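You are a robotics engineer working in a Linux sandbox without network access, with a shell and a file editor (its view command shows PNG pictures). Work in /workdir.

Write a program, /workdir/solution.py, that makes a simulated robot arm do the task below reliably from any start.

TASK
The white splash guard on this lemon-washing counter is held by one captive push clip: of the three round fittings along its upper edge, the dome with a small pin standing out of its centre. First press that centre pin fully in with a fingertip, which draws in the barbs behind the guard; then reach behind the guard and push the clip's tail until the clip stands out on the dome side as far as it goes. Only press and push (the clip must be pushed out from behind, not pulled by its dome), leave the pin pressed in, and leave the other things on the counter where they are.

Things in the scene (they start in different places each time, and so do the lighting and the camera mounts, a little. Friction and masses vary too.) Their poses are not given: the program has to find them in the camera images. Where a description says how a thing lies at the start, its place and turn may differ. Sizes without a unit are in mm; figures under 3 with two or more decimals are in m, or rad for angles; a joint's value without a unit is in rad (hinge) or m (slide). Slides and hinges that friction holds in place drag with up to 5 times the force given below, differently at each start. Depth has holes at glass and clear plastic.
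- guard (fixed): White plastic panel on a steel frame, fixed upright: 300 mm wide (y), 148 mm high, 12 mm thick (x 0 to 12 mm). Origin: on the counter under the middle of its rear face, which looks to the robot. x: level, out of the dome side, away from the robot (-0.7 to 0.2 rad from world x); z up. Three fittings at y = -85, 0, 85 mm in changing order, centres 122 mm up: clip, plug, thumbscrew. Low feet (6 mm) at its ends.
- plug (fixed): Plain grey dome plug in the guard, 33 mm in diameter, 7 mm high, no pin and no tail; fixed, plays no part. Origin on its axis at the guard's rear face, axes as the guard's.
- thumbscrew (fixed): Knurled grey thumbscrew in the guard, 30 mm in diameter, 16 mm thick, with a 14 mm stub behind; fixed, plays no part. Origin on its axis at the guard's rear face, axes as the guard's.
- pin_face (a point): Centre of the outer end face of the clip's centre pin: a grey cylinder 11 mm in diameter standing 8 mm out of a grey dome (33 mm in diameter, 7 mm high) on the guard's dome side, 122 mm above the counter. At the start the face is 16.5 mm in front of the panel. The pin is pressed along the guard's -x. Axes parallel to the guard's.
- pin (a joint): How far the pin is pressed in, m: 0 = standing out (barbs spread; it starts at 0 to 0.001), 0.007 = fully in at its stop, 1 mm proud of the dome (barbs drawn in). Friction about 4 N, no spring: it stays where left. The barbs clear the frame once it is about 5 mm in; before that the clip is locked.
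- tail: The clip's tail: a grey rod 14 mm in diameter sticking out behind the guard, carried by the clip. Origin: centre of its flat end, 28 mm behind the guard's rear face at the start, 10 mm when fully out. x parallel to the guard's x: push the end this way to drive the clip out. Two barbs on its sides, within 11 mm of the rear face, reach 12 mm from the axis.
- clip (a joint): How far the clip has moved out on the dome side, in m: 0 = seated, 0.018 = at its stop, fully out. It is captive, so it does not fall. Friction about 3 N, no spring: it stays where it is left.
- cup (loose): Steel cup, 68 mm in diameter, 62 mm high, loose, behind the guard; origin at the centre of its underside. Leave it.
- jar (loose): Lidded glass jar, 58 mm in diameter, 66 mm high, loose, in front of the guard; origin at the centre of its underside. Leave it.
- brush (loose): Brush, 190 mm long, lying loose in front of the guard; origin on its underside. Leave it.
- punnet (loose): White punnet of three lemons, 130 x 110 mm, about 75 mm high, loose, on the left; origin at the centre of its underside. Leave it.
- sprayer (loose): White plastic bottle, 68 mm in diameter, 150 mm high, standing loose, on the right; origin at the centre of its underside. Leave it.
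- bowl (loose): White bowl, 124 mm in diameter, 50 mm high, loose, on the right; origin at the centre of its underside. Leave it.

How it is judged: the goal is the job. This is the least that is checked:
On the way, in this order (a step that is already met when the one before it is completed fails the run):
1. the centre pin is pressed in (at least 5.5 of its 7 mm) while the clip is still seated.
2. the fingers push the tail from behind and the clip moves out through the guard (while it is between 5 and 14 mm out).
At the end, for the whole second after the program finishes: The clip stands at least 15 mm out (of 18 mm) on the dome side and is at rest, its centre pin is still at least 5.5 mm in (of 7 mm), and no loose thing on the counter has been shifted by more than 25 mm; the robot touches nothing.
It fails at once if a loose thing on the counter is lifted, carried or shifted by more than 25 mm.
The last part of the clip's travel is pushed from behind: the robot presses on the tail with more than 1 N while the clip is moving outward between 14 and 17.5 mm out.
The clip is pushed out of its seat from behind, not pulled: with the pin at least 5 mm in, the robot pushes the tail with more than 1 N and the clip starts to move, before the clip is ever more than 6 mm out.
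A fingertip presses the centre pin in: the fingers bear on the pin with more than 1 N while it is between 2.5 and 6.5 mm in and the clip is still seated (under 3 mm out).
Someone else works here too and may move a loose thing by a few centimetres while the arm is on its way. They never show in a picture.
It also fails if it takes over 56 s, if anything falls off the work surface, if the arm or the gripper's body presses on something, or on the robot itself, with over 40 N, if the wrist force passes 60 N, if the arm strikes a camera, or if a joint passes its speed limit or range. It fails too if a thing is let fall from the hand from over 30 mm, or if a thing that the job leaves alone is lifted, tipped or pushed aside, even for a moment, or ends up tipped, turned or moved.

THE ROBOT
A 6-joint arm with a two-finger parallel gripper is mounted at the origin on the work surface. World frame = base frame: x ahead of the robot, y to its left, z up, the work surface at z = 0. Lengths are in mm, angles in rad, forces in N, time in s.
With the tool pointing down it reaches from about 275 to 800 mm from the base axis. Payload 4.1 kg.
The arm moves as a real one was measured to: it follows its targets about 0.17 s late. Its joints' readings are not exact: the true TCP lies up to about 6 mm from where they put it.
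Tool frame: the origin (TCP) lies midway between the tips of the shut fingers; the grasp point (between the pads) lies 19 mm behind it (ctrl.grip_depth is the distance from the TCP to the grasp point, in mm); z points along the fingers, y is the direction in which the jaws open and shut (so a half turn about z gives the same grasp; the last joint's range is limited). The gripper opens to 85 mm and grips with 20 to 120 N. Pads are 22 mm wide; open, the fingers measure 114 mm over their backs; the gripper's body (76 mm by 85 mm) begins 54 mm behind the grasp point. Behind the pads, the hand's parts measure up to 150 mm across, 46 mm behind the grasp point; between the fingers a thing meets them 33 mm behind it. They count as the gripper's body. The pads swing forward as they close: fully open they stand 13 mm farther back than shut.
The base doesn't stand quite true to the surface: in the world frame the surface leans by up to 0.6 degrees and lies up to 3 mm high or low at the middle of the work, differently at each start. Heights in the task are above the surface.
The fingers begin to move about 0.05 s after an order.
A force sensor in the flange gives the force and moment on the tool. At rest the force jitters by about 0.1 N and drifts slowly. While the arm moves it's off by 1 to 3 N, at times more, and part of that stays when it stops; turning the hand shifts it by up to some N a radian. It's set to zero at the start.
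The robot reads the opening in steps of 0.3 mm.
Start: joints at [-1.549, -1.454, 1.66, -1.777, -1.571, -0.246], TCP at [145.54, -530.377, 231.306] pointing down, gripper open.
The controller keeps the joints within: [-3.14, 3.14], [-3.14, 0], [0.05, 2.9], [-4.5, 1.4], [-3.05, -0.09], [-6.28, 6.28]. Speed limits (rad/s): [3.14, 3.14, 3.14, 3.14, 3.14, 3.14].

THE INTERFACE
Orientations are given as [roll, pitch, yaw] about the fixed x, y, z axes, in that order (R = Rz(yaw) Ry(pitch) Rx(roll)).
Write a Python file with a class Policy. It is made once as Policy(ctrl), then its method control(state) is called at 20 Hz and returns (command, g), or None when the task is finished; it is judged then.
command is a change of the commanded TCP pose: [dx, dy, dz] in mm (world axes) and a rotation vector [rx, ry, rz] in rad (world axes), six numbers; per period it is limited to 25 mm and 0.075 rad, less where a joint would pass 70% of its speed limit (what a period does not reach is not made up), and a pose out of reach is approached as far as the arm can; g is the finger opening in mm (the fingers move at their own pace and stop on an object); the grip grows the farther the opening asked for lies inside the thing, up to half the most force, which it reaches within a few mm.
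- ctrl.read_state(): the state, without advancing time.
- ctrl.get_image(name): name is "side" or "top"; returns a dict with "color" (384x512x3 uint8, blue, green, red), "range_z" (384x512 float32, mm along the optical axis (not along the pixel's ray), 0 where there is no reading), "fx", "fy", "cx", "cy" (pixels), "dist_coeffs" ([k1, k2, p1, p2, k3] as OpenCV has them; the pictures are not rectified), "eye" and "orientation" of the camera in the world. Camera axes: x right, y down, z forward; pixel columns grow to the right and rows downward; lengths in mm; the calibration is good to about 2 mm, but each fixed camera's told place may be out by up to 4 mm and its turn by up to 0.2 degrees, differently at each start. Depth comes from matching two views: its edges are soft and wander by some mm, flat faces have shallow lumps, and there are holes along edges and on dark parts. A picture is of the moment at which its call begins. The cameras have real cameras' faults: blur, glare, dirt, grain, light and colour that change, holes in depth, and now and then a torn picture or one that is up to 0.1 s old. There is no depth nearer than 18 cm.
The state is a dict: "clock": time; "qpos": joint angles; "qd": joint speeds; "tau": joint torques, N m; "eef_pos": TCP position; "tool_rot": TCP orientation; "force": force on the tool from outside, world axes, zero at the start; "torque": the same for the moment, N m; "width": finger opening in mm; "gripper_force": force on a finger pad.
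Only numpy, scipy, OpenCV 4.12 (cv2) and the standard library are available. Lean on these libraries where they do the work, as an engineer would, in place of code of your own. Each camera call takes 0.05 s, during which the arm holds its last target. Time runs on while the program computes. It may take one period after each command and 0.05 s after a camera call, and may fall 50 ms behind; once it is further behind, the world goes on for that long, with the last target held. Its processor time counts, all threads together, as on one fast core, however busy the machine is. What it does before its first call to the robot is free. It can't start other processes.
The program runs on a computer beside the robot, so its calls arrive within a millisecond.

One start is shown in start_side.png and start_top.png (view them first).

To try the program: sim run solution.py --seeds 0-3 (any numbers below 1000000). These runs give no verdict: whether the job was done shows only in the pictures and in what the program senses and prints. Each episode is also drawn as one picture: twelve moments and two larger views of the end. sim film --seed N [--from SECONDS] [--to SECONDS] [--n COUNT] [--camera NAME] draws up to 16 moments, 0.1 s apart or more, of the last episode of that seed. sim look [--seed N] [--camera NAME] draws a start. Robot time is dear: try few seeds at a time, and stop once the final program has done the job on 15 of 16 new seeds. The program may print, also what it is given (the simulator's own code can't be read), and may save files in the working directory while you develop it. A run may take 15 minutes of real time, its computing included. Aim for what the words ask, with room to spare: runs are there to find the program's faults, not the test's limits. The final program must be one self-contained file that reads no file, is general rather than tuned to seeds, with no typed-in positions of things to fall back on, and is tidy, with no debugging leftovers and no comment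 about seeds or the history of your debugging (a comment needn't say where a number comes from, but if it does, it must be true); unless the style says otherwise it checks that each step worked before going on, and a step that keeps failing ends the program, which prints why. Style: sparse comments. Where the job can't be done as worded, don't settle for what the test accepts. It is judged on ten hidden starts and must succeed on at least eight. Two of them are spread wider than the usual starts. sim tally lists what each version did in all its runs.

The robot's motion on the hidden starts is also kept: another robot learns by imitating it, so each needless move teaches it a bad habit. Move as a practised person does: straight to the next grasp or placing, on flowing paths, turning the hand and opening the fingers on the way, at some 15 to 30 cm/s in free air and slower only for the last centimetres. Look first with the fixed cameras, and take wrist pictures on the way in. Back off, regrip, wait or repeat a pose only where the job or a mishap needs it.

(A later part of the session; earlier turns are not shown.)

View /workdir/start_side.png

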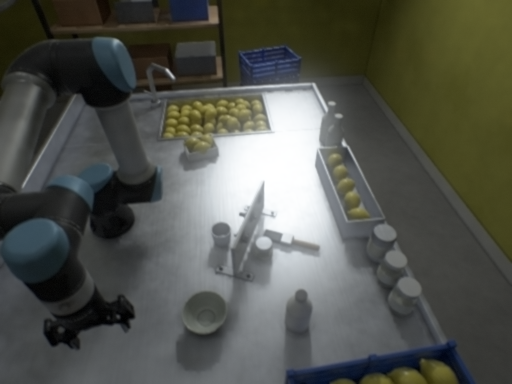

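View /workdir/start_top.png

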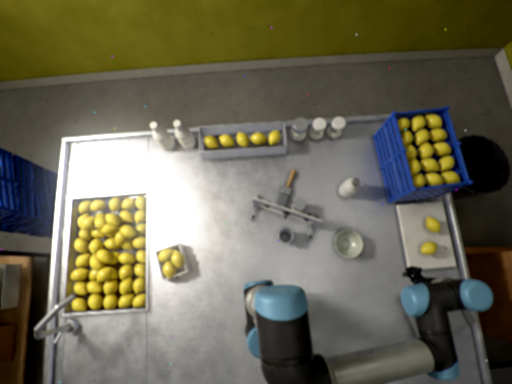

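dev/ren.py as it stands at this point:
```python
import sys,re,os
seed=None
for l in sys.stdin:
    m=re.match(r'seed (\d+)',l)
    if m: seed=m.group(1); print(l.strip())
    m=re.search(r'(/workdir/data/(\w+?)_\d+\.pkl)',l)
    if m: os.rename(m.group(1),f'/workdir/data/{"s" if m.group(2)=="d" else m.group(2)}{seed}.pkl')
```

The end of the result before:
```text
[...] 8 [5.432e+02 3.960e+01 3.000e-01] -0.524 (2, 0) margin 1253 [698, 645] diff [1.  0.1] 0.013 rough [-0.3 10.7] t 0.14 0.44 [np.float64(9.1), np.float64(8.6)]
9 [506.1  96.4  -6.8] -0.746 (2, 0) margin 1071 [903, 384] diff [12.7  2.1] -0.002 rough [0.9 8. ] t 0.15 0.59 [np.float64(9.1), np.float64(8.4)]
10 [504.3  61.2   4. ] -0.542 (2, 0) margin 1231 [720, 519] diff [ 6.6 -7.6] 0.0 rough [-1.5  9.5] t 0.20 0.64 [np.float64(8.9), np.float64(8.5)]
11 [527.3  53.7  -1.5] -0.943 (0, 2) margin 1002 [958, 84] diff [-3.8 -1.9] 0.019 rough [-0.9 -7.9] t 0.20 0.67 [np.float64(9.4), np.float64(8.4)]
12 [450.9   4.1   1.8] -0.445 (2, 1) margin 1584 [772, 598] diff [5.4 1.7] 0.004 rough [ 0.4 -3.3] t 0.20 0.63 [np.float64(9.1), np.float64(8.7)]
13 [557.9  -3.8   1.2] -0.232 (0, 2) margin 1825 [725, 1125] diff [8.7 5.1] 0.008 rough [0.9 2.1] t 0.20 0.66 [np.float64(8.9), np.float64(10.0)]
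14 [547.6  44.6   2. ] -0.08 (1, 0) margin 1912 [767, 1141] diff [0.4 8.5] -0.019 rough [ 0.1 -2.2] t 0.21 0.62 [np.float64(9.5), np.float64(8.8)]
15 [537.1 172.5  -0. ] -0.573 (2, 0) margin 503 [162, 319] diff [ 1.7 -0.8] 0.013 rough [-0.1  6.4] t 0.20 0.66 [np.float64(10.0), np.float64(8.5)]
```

```bash
cd /workdir; cp solution.py dev/percep.py; cat > dev/motion1.py <<'E'


def rounded_path(points, radii):
    """Dense polyline through the points, each corner cut by a parabola."""
    points = np.array(points, float)
    t = np.linspace(0, 1, 25)[:, None]
    path = [points[:1]]
    for before, corner, after, radius in zip(points, points[1:], points[2:], radii):
        a, b = (corner + (p - corner) * min(radius / np.linalg.norm(p - corner), 0.9) for p in (before, after))
        path.append((1 - t) ** 2 * a + 2 * t * (1 - t) * corner + t ** 2 * b)
    return np.vstack(path + [points[-1:]])


class Policy:
    def __init__(self, ctrl):
        self.ctrl = ctrl
        self.steps = self.run()
        self.log=[]

    def control(self, state):
        self.state = state
        if hasattr(self,'target'): self.log.append(dict(state,target=self.target.copy(),ph=self.ph))
        try:
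            return next(self.steps)
        except Failure as failure:
            print(f"Stopped: {failure}")
        except StopIteration:
            pass
        import pickle,time
        p=f'/workdir/data/log_{time.time_ns()}.pkl'; print(p)
        pickle.dump((self.log,self.origin,self.axes),open(p,'wb'))
        return None

    def move(self, target, rot=None):
        turn = np.zeros(3) if rot is None else (rot * self.rot.inv()).as_rotvec()
        step = self.axes @ (target - self.target)
        self.target, self.rot = np.array(target, float), self.rot if rot is None else rot
        return np.r_[step, turn], 0.0

    def line(self, to, v):
        to=np.array(to,float); a=self.target.copy(); n=max(1,int(np.linalg.norm(to-a)/v/DT*1.5))
        for i in range(1,n+1):
            u=i/n; yield self.move(a+(to-a)*u*u*(3-2*u))

    def push(self, d, dist, F=25, v=8):
        d=np.array(d,float); f=lambda: -(self.state['force']@self.axes)@d
        for i in range(8): yield self.move(self.target)
        f0=f(); a=self.target.copy()
        while (self.target-a)@d<dist:
            ff=f()-f0
            if ff>F: break
            yield self.move(self.target+d*DT*v*np.clip((F+3-ff)/F,0.1,1))
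        for i in range(10): yield self.move(self.target)

    def run(self):
        views=[View(n,[self.ctrl.get_image(n) for i in range(4)]) for n in ('top','side')]
        self.origin, yaw, y = locate_clip(views)
        self.origin = self.origin + yaw_matrix(yaw)@[0,y,0]
        self.axes = yaw_matrix(yaw); self.ph='go'
        self.target = (self.state["eef_pos"] - self.origin) @ self.axes
        self.rot = r0 = Rotation.from_euler("xyz", self.state["tool_rot"])
        turn = (Rotation.from_euler("xyz", [np.pi, 0, yaw]) * r0.inv()).as_rotvec()
        a=self.target.copy()
        for i in range(1,61):
            u=i/60; u=u*u*(3-2*u)
            yield self.move(a+(np.array([54,0,190])-a)*u, Rotation.from_rotvec(turn*u)*r0)
        yield from self.line([54,0,TIP_Z],150)
        self.ph='pin'
        yield from self.push([-1,0,0],32)
        self.ph='over'
        yield from self.line([54,0,TIP_Z],100)
        yield from self.line([54,0,175],200)
        yield from self.line([-54,0,175],200)
        yield from self.line([-54,0,TIP_Z],200)
        self.ph='tail'
        yield from self.push([1,0,0],45,v=12)
        self.ph='out'
        yield from self.line([-40,0,TIP_Z],100)
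        yield from self.line([-40,0,190],200)
E
cat dev/percep.py dev/motion1.py > dev/t1.py; sim run dev/t1.py --seeds 2-3 | tee /tmp/o; python3 dev/ren.py </tmp/o; ls pics
cat > dev/pl.py <<'E'
import sys,pickle,numpy as np
np.set_printoptions(precision=1,suppress=True,linewidth=200)
L,o,A=pickle.load(open(f'data/log{sys.argv[1]}.pkl','rb'))
for l in L[::int(sys.argv[2])]:
    if l['ph'] in sys.argv[3:]: print('%.2f'%l['clock'],l['ph'],l['target'],np.round((l['eef_pos']-o)@A,2).tolist(),l['force']@A,l['torque']@A*1000,'%.1f'%l['width'])
E
python3 dev/pl.py 2 2 pin tail
```

```text
seed 2: ran (17.16 s, 0.31 s of it while the program computed)
  peaks (forces smoothed over 0.04 s; joint_speed as a share of its limit): {'wrist_N': 43.58, 'joint_speed': 0.22}
  printed:
    /workdir/data/log_1799217011329413011.pkl
seed 3: ran (17.39 s, 0.44 s of it while the program computed)
  peaks (forces smoothed over 0.04 s; joint_speed as a share of its limit): {'wrist_N': 43.54, 'joint_speed': 0.17}
  printed:
    /workdir/data/log_1799217013216660938.pkl
seed 2 drawn, picture: /workdir/pics/film_18_2.png
seed 3 drawn, picture: /workdir/pics/film_18_3.png
2 run
seed 2: ran (17.16 s, 0.31 s of it while the program computed)
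seed 3: ran (17.39 s, 0.44 s of it while the program computed)
seed 2 drawn, picture: /workdir/pics/film_18_2.png
seed 3 drawn, picture: /workdir/pics/film_18_3.png
film_18_2.png
film_18_3.png
4.56 pin [ 54.   0. 111.] [53.89, 0.01, 114.67] [-0.1  2.2  0.4] [-19.1  -7.3  -1.2] 0.0
4.66 pin [ 54.   0. 111.] [53.93, 0.01, 112.11] [-0.2  1.7  0.4] [ -5.9  -5.9 -11.3] 0.0
4.76 pin [ 54.   0. 111.] [53.97, -0.0, 111.32] [0.1 1.6 0.2] [-13.9  -4.1  -2. ] 0.0
4.86 pin [ 54.   0. 111.] [53.99, 0.0, 111.1] [0.7 1.8 0.2] [-3.  -5.1  6.7] 0.0
4.96 pin [ 53.2   0.  111. ] [53.92, -0.01, 111.02] [0.2 1.7 0. ] [-4.  -9.9 -0.5] 0.0
5.06 pin [ 52.4   0.  111. ] [53.48, -0.04, 111.0] [0.2 2.  0. ] [ -6.8 -22.8   3.2] 0.0
5.16 pin [ 51.6   0.  111. ] [52.8, -0.01, 111.0] [-0.   1.7  0.4] [-11.   -4.6   2.4] 0.0
5.26 pin [ 50.8   0.  111. ] [52.04, -0.0, 110.99] [0.1 1.6 0.3] [ -4.5 -10.5   0.5] 0.0
5.36 pin [ 50.   0. 111.] [51.25, -0.01, 111.0] [-0.5  1.7  0.5] [ -9.5 -27.1  -0.6] 0.0
5.46 pin [ 49.2   0.  111. ] [50.46, -0.0, 111.0] [-0.4  2.   0.2] [ -4.   -9.6 -12.9] 0.0
5.56 pin [ 48.4   0.  111. ] [49.66, 0.0, 111.0] [-0.9  2.   0.7] [-24.5 -24.6  -9.2] 0.0
5.66 pin [ 47.6   0.  111. ] [48.85, -0.0, 110.99] [-0.3  1.8  0.3] [  0.7  -9.8 -13.6] 0.0
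5.76 pin [ 46.8   0.  111. ] [48.05, -0.0, 111.0] [-0.1  1.6  0.7] [ -2.4 -16.9  -2.9] 0.0
5.86 pin [ 46.   0. 111.] [47.25, -0.01, 110.99] [-0.3  1.2  0.7] [-19.6 -23.6  -8.6] 0.0
5.96 pin [ 45.2   0.  111. ] [46.45, 0.0, 110.99] [-0.5  2.   0.5] [-24.3 -28.5   1.6] 0.0
6.06 pin [ 44.4   0.  111. ] [45.66, -0.0, 111.0] [-0.3  1.7  0.5] [-13.7 -14.9   2.4] 0.0
6.16 pin [ 43.6   0.  111. ] [44.85, -0.0, 111.0] [-0.1  2.3  0.3] [-14.8   2.2 -11.1] 0.0
6.26 pin [ 42.8   0.  111. ] [44.05, -0.0, 110.99] [0.8 1.4 0.2] [  2.  -15.2  16.2] 0.0
6.36 pin [ 42.   0. 111.] [43.26, -0.0, 111.0] [ 0.4  1.2 -0.6] [ 4.5 -0.8 -0.4] 0.0
6.46 pin [ 41.2   0.  111. ] [42.46, -0.01, 111.0] [-0.4  1.5 -0.1] [  4.8 -30.  -20.8] 0.0
6.56 pin [ 40.4   0.  111. ] [41.66, -0.01, 111.0] [-0.1  1.2 -0.3] [  3.9 -11.1  -3.3] 0.0
6.66 pin [ 39.6   0.  111. ] [40.86, -0.0, 111.0] [-0.5  1.4 -0.1] [  8.2 -12.5 -19.3] 0.0
6.76 pin [ 38.8   0.  111. ] [40.06, -0.0, 111.0] [ 0.6  1.7 -0.6] [-9.8 -6.5  7.6] 0.0
6.86 pin [ 38.   0. 111.] [39.26, -0.0, 111.0] [0.3 2.  0.2] [ -0.7 -22.7   5.5] 0.0
6.96 pin [ 37.2   0.  111. ] [38.46, -0.0, 111.0] [0.1 2.3 0.1] [-0.2 -2.8 -8.6] 0.0
7.06 pin [ 36.4   0.  111. ] [37.66, -0.0, 111.0] [0.1 1.8 0.2] [-16.5  -5.1   4.6] 0.0
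7.16 pin [ 35.6   0.  111. ] [36.86, 0.0, 111.0] [-0.4  1.8  0.2] [-11.2  -8.9   9.8] 0.0
7.26 pin [ 34.8   0.  111. ] [36.06, -0.0, 111.0] [-0.9  1.7  0.2] [ -6.3 -17.6 -30.8] 0.0
7.36 pin [ 34.   0. 111.] [35.26, -0.0, 111.0] [-0.8  2.3  0.1] [ -9.7  -6.4 -16.9] 0.0
7.46 pin [ 33.2   0.  111. ] [34.45, -0.0, 110.99] [-0.6  2.4 -0.1] [  4.2 -18.6 -10.2] 0.0
7.56 pin [ 32.4   0.  111. ] [33.69, 0.0, 111.01] [ 2.3  1.7 -0.5] [  -0.7 -819.5   -2.1] 0.0
7.66 pin [ 31.6   0.  111. ] [33.12, 0.0, 111.07] [ 3.9  1.8 -2.2] [   34.2 -1093.5     6. ] 0.0
7.76 pin [ 30.8   0.  111. ] [32.33, 0.0, 111.06] [ 3.5  1.5 -2.4] [   31.9 -1093.5    12.9] 0.0
7.86 pin [ 30.   0. 111.] [31.53, 0.0, 111.06] [ 3.4  1.7 -2.1] [   42.3 -1085.4     5.3] 0.0
7.96 pin [ 29.2   0.  111. ] [30.73, 0.0, 111.05] [ 3.8  1.5 -1.9] [   29.2 -1078.8    19.9] 0.0
8.06 pin [ 28.4   0.  111. ] [29.93, -0.0, 111.05] [ 4.1  2.  -1.7] [   19.2 -1083.9    21.2] 0.0
8.16 pin [ 27.6   0.  111. ] [29.13, 0.0, 111.04] [ 3.9  2.  -1.9] [   15.3 -1087.9     4.2] 0.0
8.26 pin [ 26.8   0.  111. ] [28.34, 0.0, 111.04] [ 3.7  1.9 -2.5] [   19.6 -1089.7   -13. ] 0.0
8.36 pin [ 26.   0. 111.] [27.55, 0.0, 111.03] [ 3.5  1.8 -2.5] [   31.5 -1103.1    11.9] 0.0
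8.46 pin [ 25.3   0.  111. ] [27.23, 0.01, 111.19] [14.2  2.1 -6.8] [   84.4 -3585.6    54.4] 0.0
8.56 pin [ 24.9   0.  111. ] [26.99, 0.02, 111.31] [ 20.8   1.8 -10.1] [  148.1 -5448.6    71.9] 0.0
8.66 pin [ 24.7   0.  111. ] [26.83, 0.02, 111.38] [ 25.9   1.9 -12.3] [  174.4 -6754.6    69.1] 0.0
8.76 pin [ 24.7   0.  111. ] [26.74, 0.02, 111.43] [ 28.6   2.  -13.8] [  219.5 -7497.2    79.8] 0.0
8.86 pin [ 24.7   0.  111. ] [26.71, 0.03, 111.45] [ 29.8   1.9 -13.9] [  195.  -7762.9    93.9] 0.0
8.96 pin [ 24.7   0.  111. ] [26.7, 0.03, 111.45] [ 30.    2.1 -14. ] [  220.9 -7842.1   102. ] 0.0
9.06 pin [ 24.7   0.  111. ] [26.7, 0.02, 111.45] [ 30.2   1.9 -14.1] [  211.3 -7868.7   110.1] 0.0
9.16 pin [ 24.7   0.  111. ] [26.7, 0.02, 111.46] [ 30.5   1.8 -14.4] [  208.7 -7880.2    91.5] 0.0
11.36 tail [-54.   0. 111.] [-54.04, -0.0, 117.79] [-1.   1.3 -1.2] [  2.5 -13.3 -12.3] 0.0
11.46 tail [-54.   0. 111.] [-54.03, -0.01, 113.16] [-0.9  1.7  0.2] [-17.5 -43.5 -25.7] 0.0
11.56 tail [-54.   0. 111.] [-54.04, 0.0, 111.62] [-0.5  1.5 -0.2] [ 2.2 -3.4 -5.7] 0.0
11.66 tail [-54.   0. 111.] [-54.02, -0.0, 111.18] [-0.6  1.7  0.1] [ -0.4 -24.5  -8.4] 0.0
11.76 tail [-52.8   0.  111. ] [-53.91, 0.03, 111.05] [-0.2  1.8  0.1] [ -0.8  -1.5 -17.7] 0.0
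11.86 tail [-51.6   0.  111. ] [-53.24, 0.02, 111.02] [-0.2  1.7  0.2] [-7.4  2.4  7.2] 0.0
11.96 tail [-50.4   0.  111. ] [-52.21, -0.0, 111.01] [-0.3  1.7  0.6] [-28.1 -23.7  -3.4] 0.0
12.06 tail [-49.2   0.  111. ] [-51.07, 0.0, 111.0] [-0.2  1.3 -0.2] [-8.8  3.2 -7. ] 0.0
12.16 tail [-48.   0. 111.] [-49.89, -0.0, 111.0] [-0.7  2.  -0.4] [  8.7 -29.3 -15.5] 0.0
12.26 tail [-46.8   0.  111. ] [-48.69, -0.0, 111.0] [-0.5  1.4 -0.3] [ -3.2 -14.3 -18.4] 0.0
12.36 tail [-45.6   0.  111. ] [-47.49, -0.0, 111.0] [-0.2  2.   0.2] [-2.8 -7.5 -4. ] 0.0
12.46 tail [-44.4   0.  111. ] [-46.29, -0.0, 111.0] [-0.1  1.4  0.1] [ -8.3 -16.1  -9.2] 0.0
12.56 tail [-43.2   0.  111. ] [-45.09, -0.01, 111.0] [-0.7  1.6 -0.1] [ -3.7  -7.1 -21.4] 0.0
12.66 tail [-42.   0. 111.] [-43.89, -0.0, 111.0] [-0.7  1.1  0.4] [  1.7  21.7 -15.5] 0.0
12.76 tail [-40.9   0.  111. ] [-43.03, -0.0, 110.92] [-6.9  1.2  3.7] [   2.  1492.9  -27.6] -0.0
12.86 tail [-39.8   0.  111. ] [-41.89, -0.0, 110.93] [-7.1  1.3  3.7] [  -9.1 1482.4  -30.9] -0.0
12.96 tail [-38.8   0.  111. ] [-40.81, 0.0, 110.94] [-6.3  1.6  3.5] [ -12.7 1489.5  -39.4] -0.0
13.06 tail [-37.7   0.  111. ] [-39.75, 0.0, 110.94] [-6.4  1.7  3.1] [  -8.6 1487.3  -24. ] -0.0
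13.16 tail [-36.7   0.  111. ] [-38.69, 0.0, 110.95] [-7.1  1.4  3.5] [  -9.7 1491.7  -31.6] -0.0
13.26 tail [-35.6   0.  111. ] [-37.63, 0.0, 110.95] [-7.3  2.   4. ] [  -1.4 1467.   -28.1] -0.0
13.36 tail [-34.6   0.  111. ] [-36.58, 0.0, 110.96] [-6.8  1.5  3.8] [   4.3 1482.   -26.2] -0.0
13.46 tail [-33.6   0.  111. ] [-35.54, 0.0, 110.96] [-7.1  1.   3.9] [   3.  1487.8  -30.2] -0.0
13.56 tail [-32.5   0.  111. ] [-34.49, -0.0, 110.97] [-7.2  1.6  3.8] [ -11.7 1470.8  -39.8] -0.0
13.66 tail [-31.5   0.  111. ] [-33.46, -0.0, 110.97] [-6.2  2.3  3.6] [   3.7 1477.1  -21. ] -0.0
13.76 tail [-30.4   0.  111. ] [-32.42, 0.0, 110.98] [-6.2  1.7  3.1] [  -4.6 1483.5  -19.3] -0.0
13.86 tail [-29.4   0.  111. ] [-31.36, 0.0, 110.98] [-6.   1.3  3.3] [   6.7 1486.9   -0.7] -0.0
13.96 tail [-28.3   0.  111. ] [-30.3, -0.0, 110.99] [-6.4  2.4  3.5] [   8.7 1478.9  -25.9] -0.0
14.06 tail [-27.2   0.  111. ] [-29.22, -0.0, 111.0] [-6.5  1.6  3.5] [  33.9 1476.   -24.7] -0.0
14.16 tail [-26.2   0.  111. ] [-28.16, -0.0, 111.0] [-5.8  2.   4.2] [   1.6 1486.3  -11.3] -0.0
14.26 tail [-25.1   0.  111. ] [-27.08, -0.01, 111.01] [-6.3  2.   3.7] [  13.8 1477.2   -8.9] -0.0
14.36 tail [-24.   0. 111.] [-26.01, 0.0, 111.01] [-6.7  1.9  4.1] [   8.7 1476.1  -39.6] -0.0
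14.46 tail [-23.1   0.  111. ] [-25.46, 0.01, 110.86] [-19.3   2.4  11. ] [  30.1 4700.4  -62.8] -0.0
14.56 tail [-22.8   0.  111. ] [-25.22, 0.01, 110.73] [-30.1   2.1  16.8] [ -15.1 7458.7  -92.2] -0.0
14.66 tail [-22.8   0.  111. ] [-25.1, 0.02, 110.66] [-35.5   2.6  20.2] [ -38.7 8906.  -102.5] -0.0
14.76 tail [-22.8   0.  111. ] [-25.06, 0.02, 110.65] [-37.6   2.   20.7] [ -61.  9392.6 -112.4] -0.0
14.86 tail [-22.8   0.  111. ] [-25.05, 0.02, 110.65] [-38.6   2.3  21. ] [ -47.2 9545.4  -92. ] -0.0
14.96 tail [-22.8   0.  111. ] [-25.04, 0.02, 110.65] [-38.6   2.2  21. ] [ -69.3 9581.1 -106.3] -0.0
15.06 tail [-22.8   0.  111. ] [-25.05, 0.02, 110.64] [-38.6   2.2  21.1] [ -54.  9581.7 -120.9] -0.0
```

View /workdir/pics/film_18_2.png

```bash
cd /workdir; python3 dev/pl.py 3 3 pin tail; sim film --seed 2 --from 9 --to 15 --n 2 --camera x;  sim film --seed 2 --from 9 --to 15 --n 2
```

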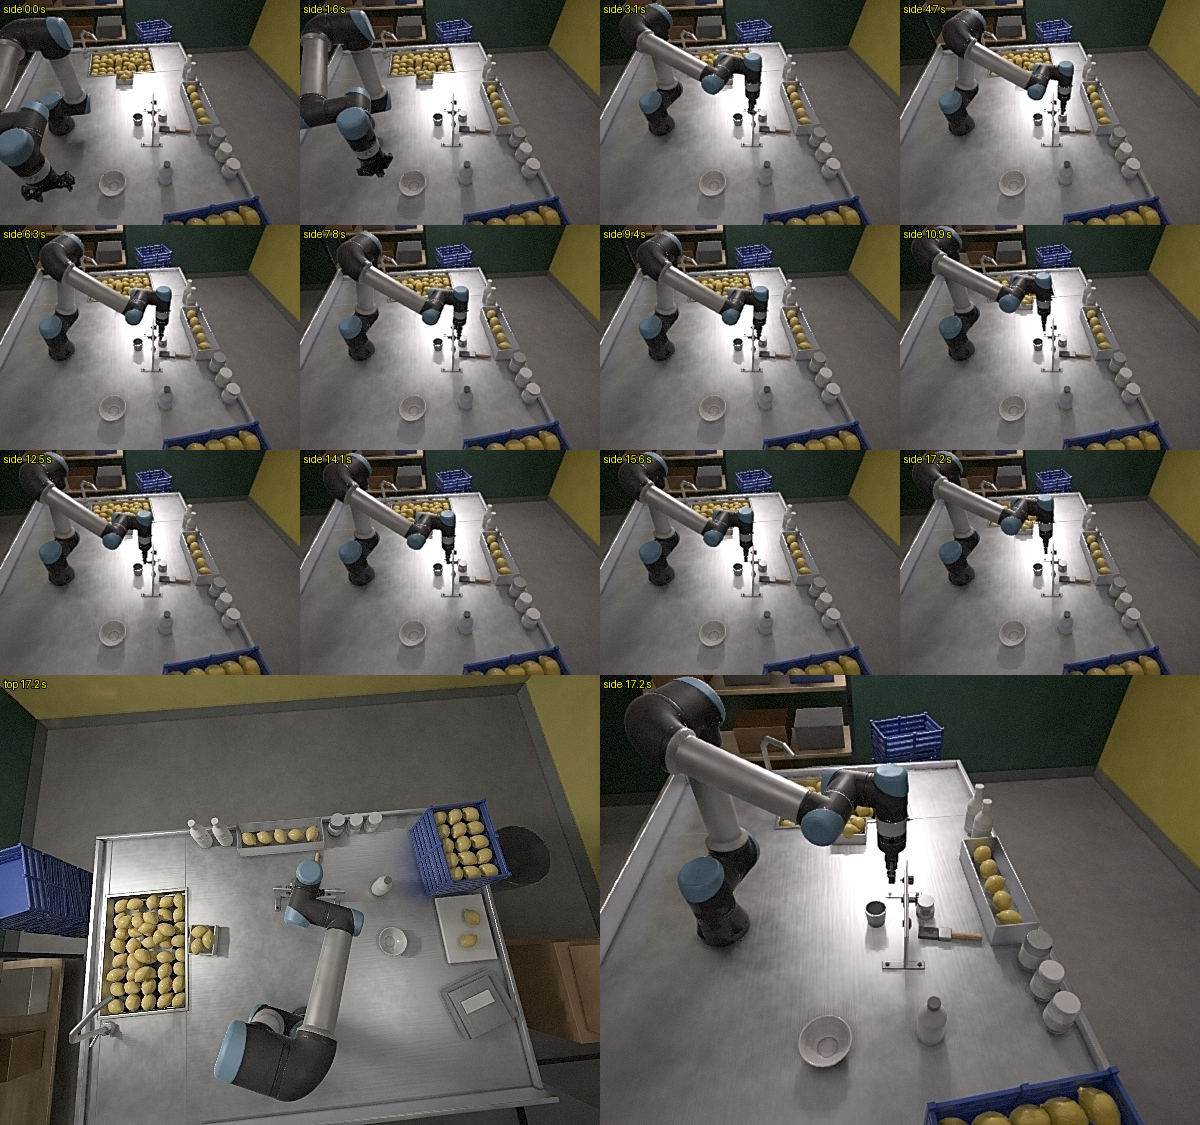

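```text
4.64 pin [ 54.   0. 111.] [53.96, -0.01, 117.5] [-2.5 -0.  -1.3] [ 7.8 28.8 -0.4] 0.0
4.79 pin [ 54.   0. 111.] [53.94, 0.0, 112.13] [-1.6 -0.4 -0.6] [ 0.  17.2 -6.6] 0.0
4.94 pin [ 54.   0. 111.] [53.98, -0.0, 111.17] [-1.7 -0.3 -0.5] [ 7.8 25.3  5.4] 0.0
5.09 pin [ 53.2   0.  111. ] [53.93, -0.0, 111.02] [-1.4 -0.4 -0.3] [-0.9  8.2 -7.7] 0.0
5.24 pin [ 52.   0. 111.] [53.16, -0.03, 110.99] [-1.4  0.1 -0.8] [13.5 20.  -2.4] 0.0
5.39 pin [ 50.8   0.  111. ] [52.05, -0.01, 111.0] [-1.3 -0.4 -0.8] [ 7.1 13.3  0.2] 0.0
5.54 pin [ 49.6   0.  111. ] [50.86, 0.0, 111.0] [-0.5 -0.3 -1.2] [6.3 9.5 6.6] 0.0
5.69 pin [ 48.4   0.  111. ] [49.66, 0.0, 111.0] [-0.6 -0.3 -0.9] [16.   9.3 -3.4] 0.0
5.84 pin [ 47.2   0.  111. ] [48.46, 0.01, 111.0] [-0.3 -0.7 -0.7] [16.9  0.9  1.5] 0.0
5.99 pin [ 46.   0. 111.] [47.26, -0.0, 111.0] [-1.  -0.2 -1. ] [ 2.8 10.6 15.8] 0.0
6.14 pin [ 44.8   0.  111. ] [46.06, 0.0, 110.99] [-0.9  0.1 -1. ] [ 29.   13.7 -15.1] 0.0
6.29 pin [ 43.6   0.  111. ] [44.86, 0.01, 110.99] [-0.6 -0.1 -0.2] [ 12.7  -0.4 -17.7] 0.0
6.44 pin [ 42.4   0.  111. ] [43.66, 0.0, 111.0] [-0.8 -0.1 -0.4] [10.   2.1  8.1] 0.0
6.59 pin [ 41.2   0.  111. ] [42.46, -0.0, 110.99] [-0.8  0.1  0.2] [11.7 13.2 -0.9] 0.0
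6.74 pin [ 40.   0. 111.] [41.26, 0.0, 111.0] [-1.1 -0.2 -0. ] [ 5.4 12.5 -7.3] 0.0
6.89 pin [ 38.8   0.  111. ] [40.06, 0.0, 111.0] [-1.1 -0.5 -0.8] [ 9.  24.1 -9.6] 0.0
7.04 pin [ 37.6   0.  111. ] [38.86, 0.0, 111.0] [-1.  -1.3 -0.6] [  1.1  13.8 -17.7] 0.0
7.19 pin [ 36.4   0.  111. ] [37.74, 0.0, 111.03] [ 2.8 -0.9 -2. ] [   17.7 -1009.9   -11.3] 0.0
7.34 pin [ 35.3   0.  111. ] [36.76, -0.01, 111.06] [ 3.3 -0.8 -2.9] [   58.2 -1071.8   -16.3] 0.0
7.49 pin [ 34.2   0.  111. ] [35.65, -0.01, 111.06] [ 3.2 -1.1 -3.6] [   58.1 -1071.5   -28.7] 0.0
7.64 pin [ 33.2   0.  111. ] [34.55, -0.0, 111.05] [ 3.3 -0.8 -3.6] [   70.8 -1086.3   -14.4] 0.0
7.79 pin [ 32.1   0.  111. ] [33.47, -0.0, 111.03] [ 3.1 -0.3 -3.8] [   51.2 -1087.2     1.4] 0.0
7.94 pin [ 31.   0. 111.] [32.38, -0.01, 111.02] [ 3.4 -0.5 -3.5] [   65.1 -1097.7   -12.9] 0.0
8.09 pin [ 29.9   0.  111. ] [31.32, -0.0, 111.02] [ 6.  -0.3 -4.4] [   83.1 -1820.3   -22.7] 0.0
8.24 pin [ 29.2   0.  111. ] [31.03, -0.02, 111.22] [ 17.4   0.1 -12. ] [  240.3 -4832.8   -26.1] 0.0
8.39 pin [ 29.   0. 111.] [30.83, -0.04, 111.33] [ 24.9   0.4 -15.5] [  387.5 -6744.9   -43.9] -0.0
8.54 pin [ 29.   0. 111.] [30.78, -0.05, 111.37] [ 27.    0.6 -16.9] [  413.7 -7351.5   -60.9] -0.0
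8.69 pin [ 29.   0. 111.] [30.76, -0.05, 111.37] [ 27.3   1.1 -17.2] [  454.5 -7449.7   -61.3] -0.0
8.84 pin [ 29.   0. 111.] [30.76, -0.05, 111.37] [ 27.3   0.9 -17.4] [  443.9 -7469.6   -51.8] -0.0
10.94 tail [-54.   0. 111.] [-53.83, -0.02, 122.78] [-1.2 -0.5 -2. ] [ 14.1  27.5 -10. ] 0.0
11.09 tail [-54.   0. 111.] [-54.02, -0.01, 113.2] [-1.1 -0.6 -1.2] [  2.5  -1.8 -13.8] 0.0
11.24 tail [-54.   0. 111.] [-54.02, -0.0, 111.35] [-1.3 -0.8 -0.5] [ -1.4  -1.9 -15.4] 0.0
11.39 tail [-52.8   0.  111. ] [-53.91, 0.01, 111.05] [-1.3 -1.  -0.7] [-8.7 31.8  1.2] 0.0
11.54 tail [-51.   0. 111.] [-52.75, 0.01, 111.01] [-1.7 -0.9 -1. ] [11.4 28.2 -1.1] 0.0
11.69 tail [-49.2   0.  111. ] [-51.06, 0.0, 111.01] [-1.8 -0.4 -1.2] [-1.3 37.6 -7.6] 0.0
11.84 tail [-47.4   0.  111. ] [-49.29, 0.0, 111.0] [-1.9 -0.5 -1.5] [  7.2  41.2 -20.3] 0.0
11.99 tail [-45.6   0.  111. ] [-47.49, -0.0, 111.0] [-1.3 -0.1 -1.2] [16.7 23.5  2.1] 0.0
12.14 tail [-43.8   0.  111. ] [-45.69, 0.0, 111.0] [-1.5 -0.2 -1.2] [ 6.6 34.9  1.6] 0.0
12.29 tail [-42.   0. 111.] [-43.89, 0.0, 111.0] [-1.3 -0.3 -0.9] [  4.1  16.3 -12.6] 0.0
12.44 tail [-40.2   0.  111. ] [-42.09, 0.0, 111.0] [-1.6 -0.8 -0.7] [-7.7 16.1  2.7] 0.0
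12.59 tail [-38.4   0.  111. ] [-40.29, 0.0, 111.0] [-1.9  0.1 -1.7] [ 15.9  19.2 -19.4] 0.0
12.74 tail [-36.9   0.  111. ] [-39.01, 0.01, 110.88] [-10.9  -1.3   4.5] [-127.2 2267.9  -19.9] 0.0
12.89 tail [-35.6   0.  111. ] [-37.48, 0.01, 110.9] [-11.   -1.1   4.5] [-131.  2277.5   -7.1] 0.0
13.04 tail [-34.2   0.  111. ] [-36.11, 0.01, 110.91] [-10.8  -0.9   4.7] [-113.5 2267.9  -15.6] 0.0
13.19 tail [-32.9   0.  111. ] [-34.75, 0.01, 110.93] [-10.7  -1.2   4.8] [-116.3 2260.4  -15.8] 0.0
13.34 tail [-31.5   0.  111. ] [-33.41, 0.01, 110.94] [-11.   -1.2   5.1] [-136.1 2248.3   -0.9] 0.0
13.49 tail [-30.2   0.  111. ] [-32.05, 0.01, 110.95] [-10.4  -0.6   5.3] [-120.1 2267.2   -7.8] 0.0
13.64 tail [-28.8   0.  111. ] [-30.69, 0.01, 110.97] [-10.1  -0.2   5.5] [-118.2 2242.1    7.3] 0.0
13.79 tail [-27.4   0.  111. ] [-29.31, 0.01, 110.98] [-10.9  -1.2   6.5] [-120.5 2250.6   -5.7] 0.0
13.94 tail [-26.1   0.  111. ] [-27.94, 0.01, 110.99] [-11.1  -0.8   6.1] [-119.8 2251.4   -9.3] 0.0
14.09 tail [-24.7   0.  111. ] [-26.58, 0.01, 111.0] [-11.4  -0.8   5.8] [-118.  2260.1   -0.1] 0.0
14.24 tail [-23.4   0.  111. ] [-25.24, 0.01, 111.01] [-10.8  -0.8   5.8] [-117.1 2248.1  -18.9] 0.0
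14.39 tail [-22.1   0.  111. ] [-23.89, 0.01, 111.02] [-10.5  -1.4   6.2] [-108.4 2240.9  -18.4] 0.0
14.54 tail [-20.7   0.  111. ] [-22.53, 0.01, 111.03] [-11.3  -1.    6.2] [-101.6 2272.4  -17. ] 0.0
14.69 tail [-19.6   0.  111. ] [-21.69, 0.02, 110.89] [-24.1  -1.6  13.7] [-261.5 5384.2  -14.5] 0.0
14.84 tail [-19.4   0.  111. ] [-21.47, 0.04, 110.76] [-35.7  -3.   20.8] [-454.5 8314.7  -18.4] 0.0
14.99 tail [-19.4   0.  111. ] [-21.42, 0.05, 110.73] [-38.1  -2.9  22.6] [-533.1 8984.5  -13.6] 0.0
15.14 tail [-19.4   0.  111. ] [-21.41, 0.04, 110.73] [-38.7  -3.   22.7] [-537.2 9120.3  -25.4] 0.0
picture: /workdir/pics/part_0_2.png
refused: cameras: side, top
```

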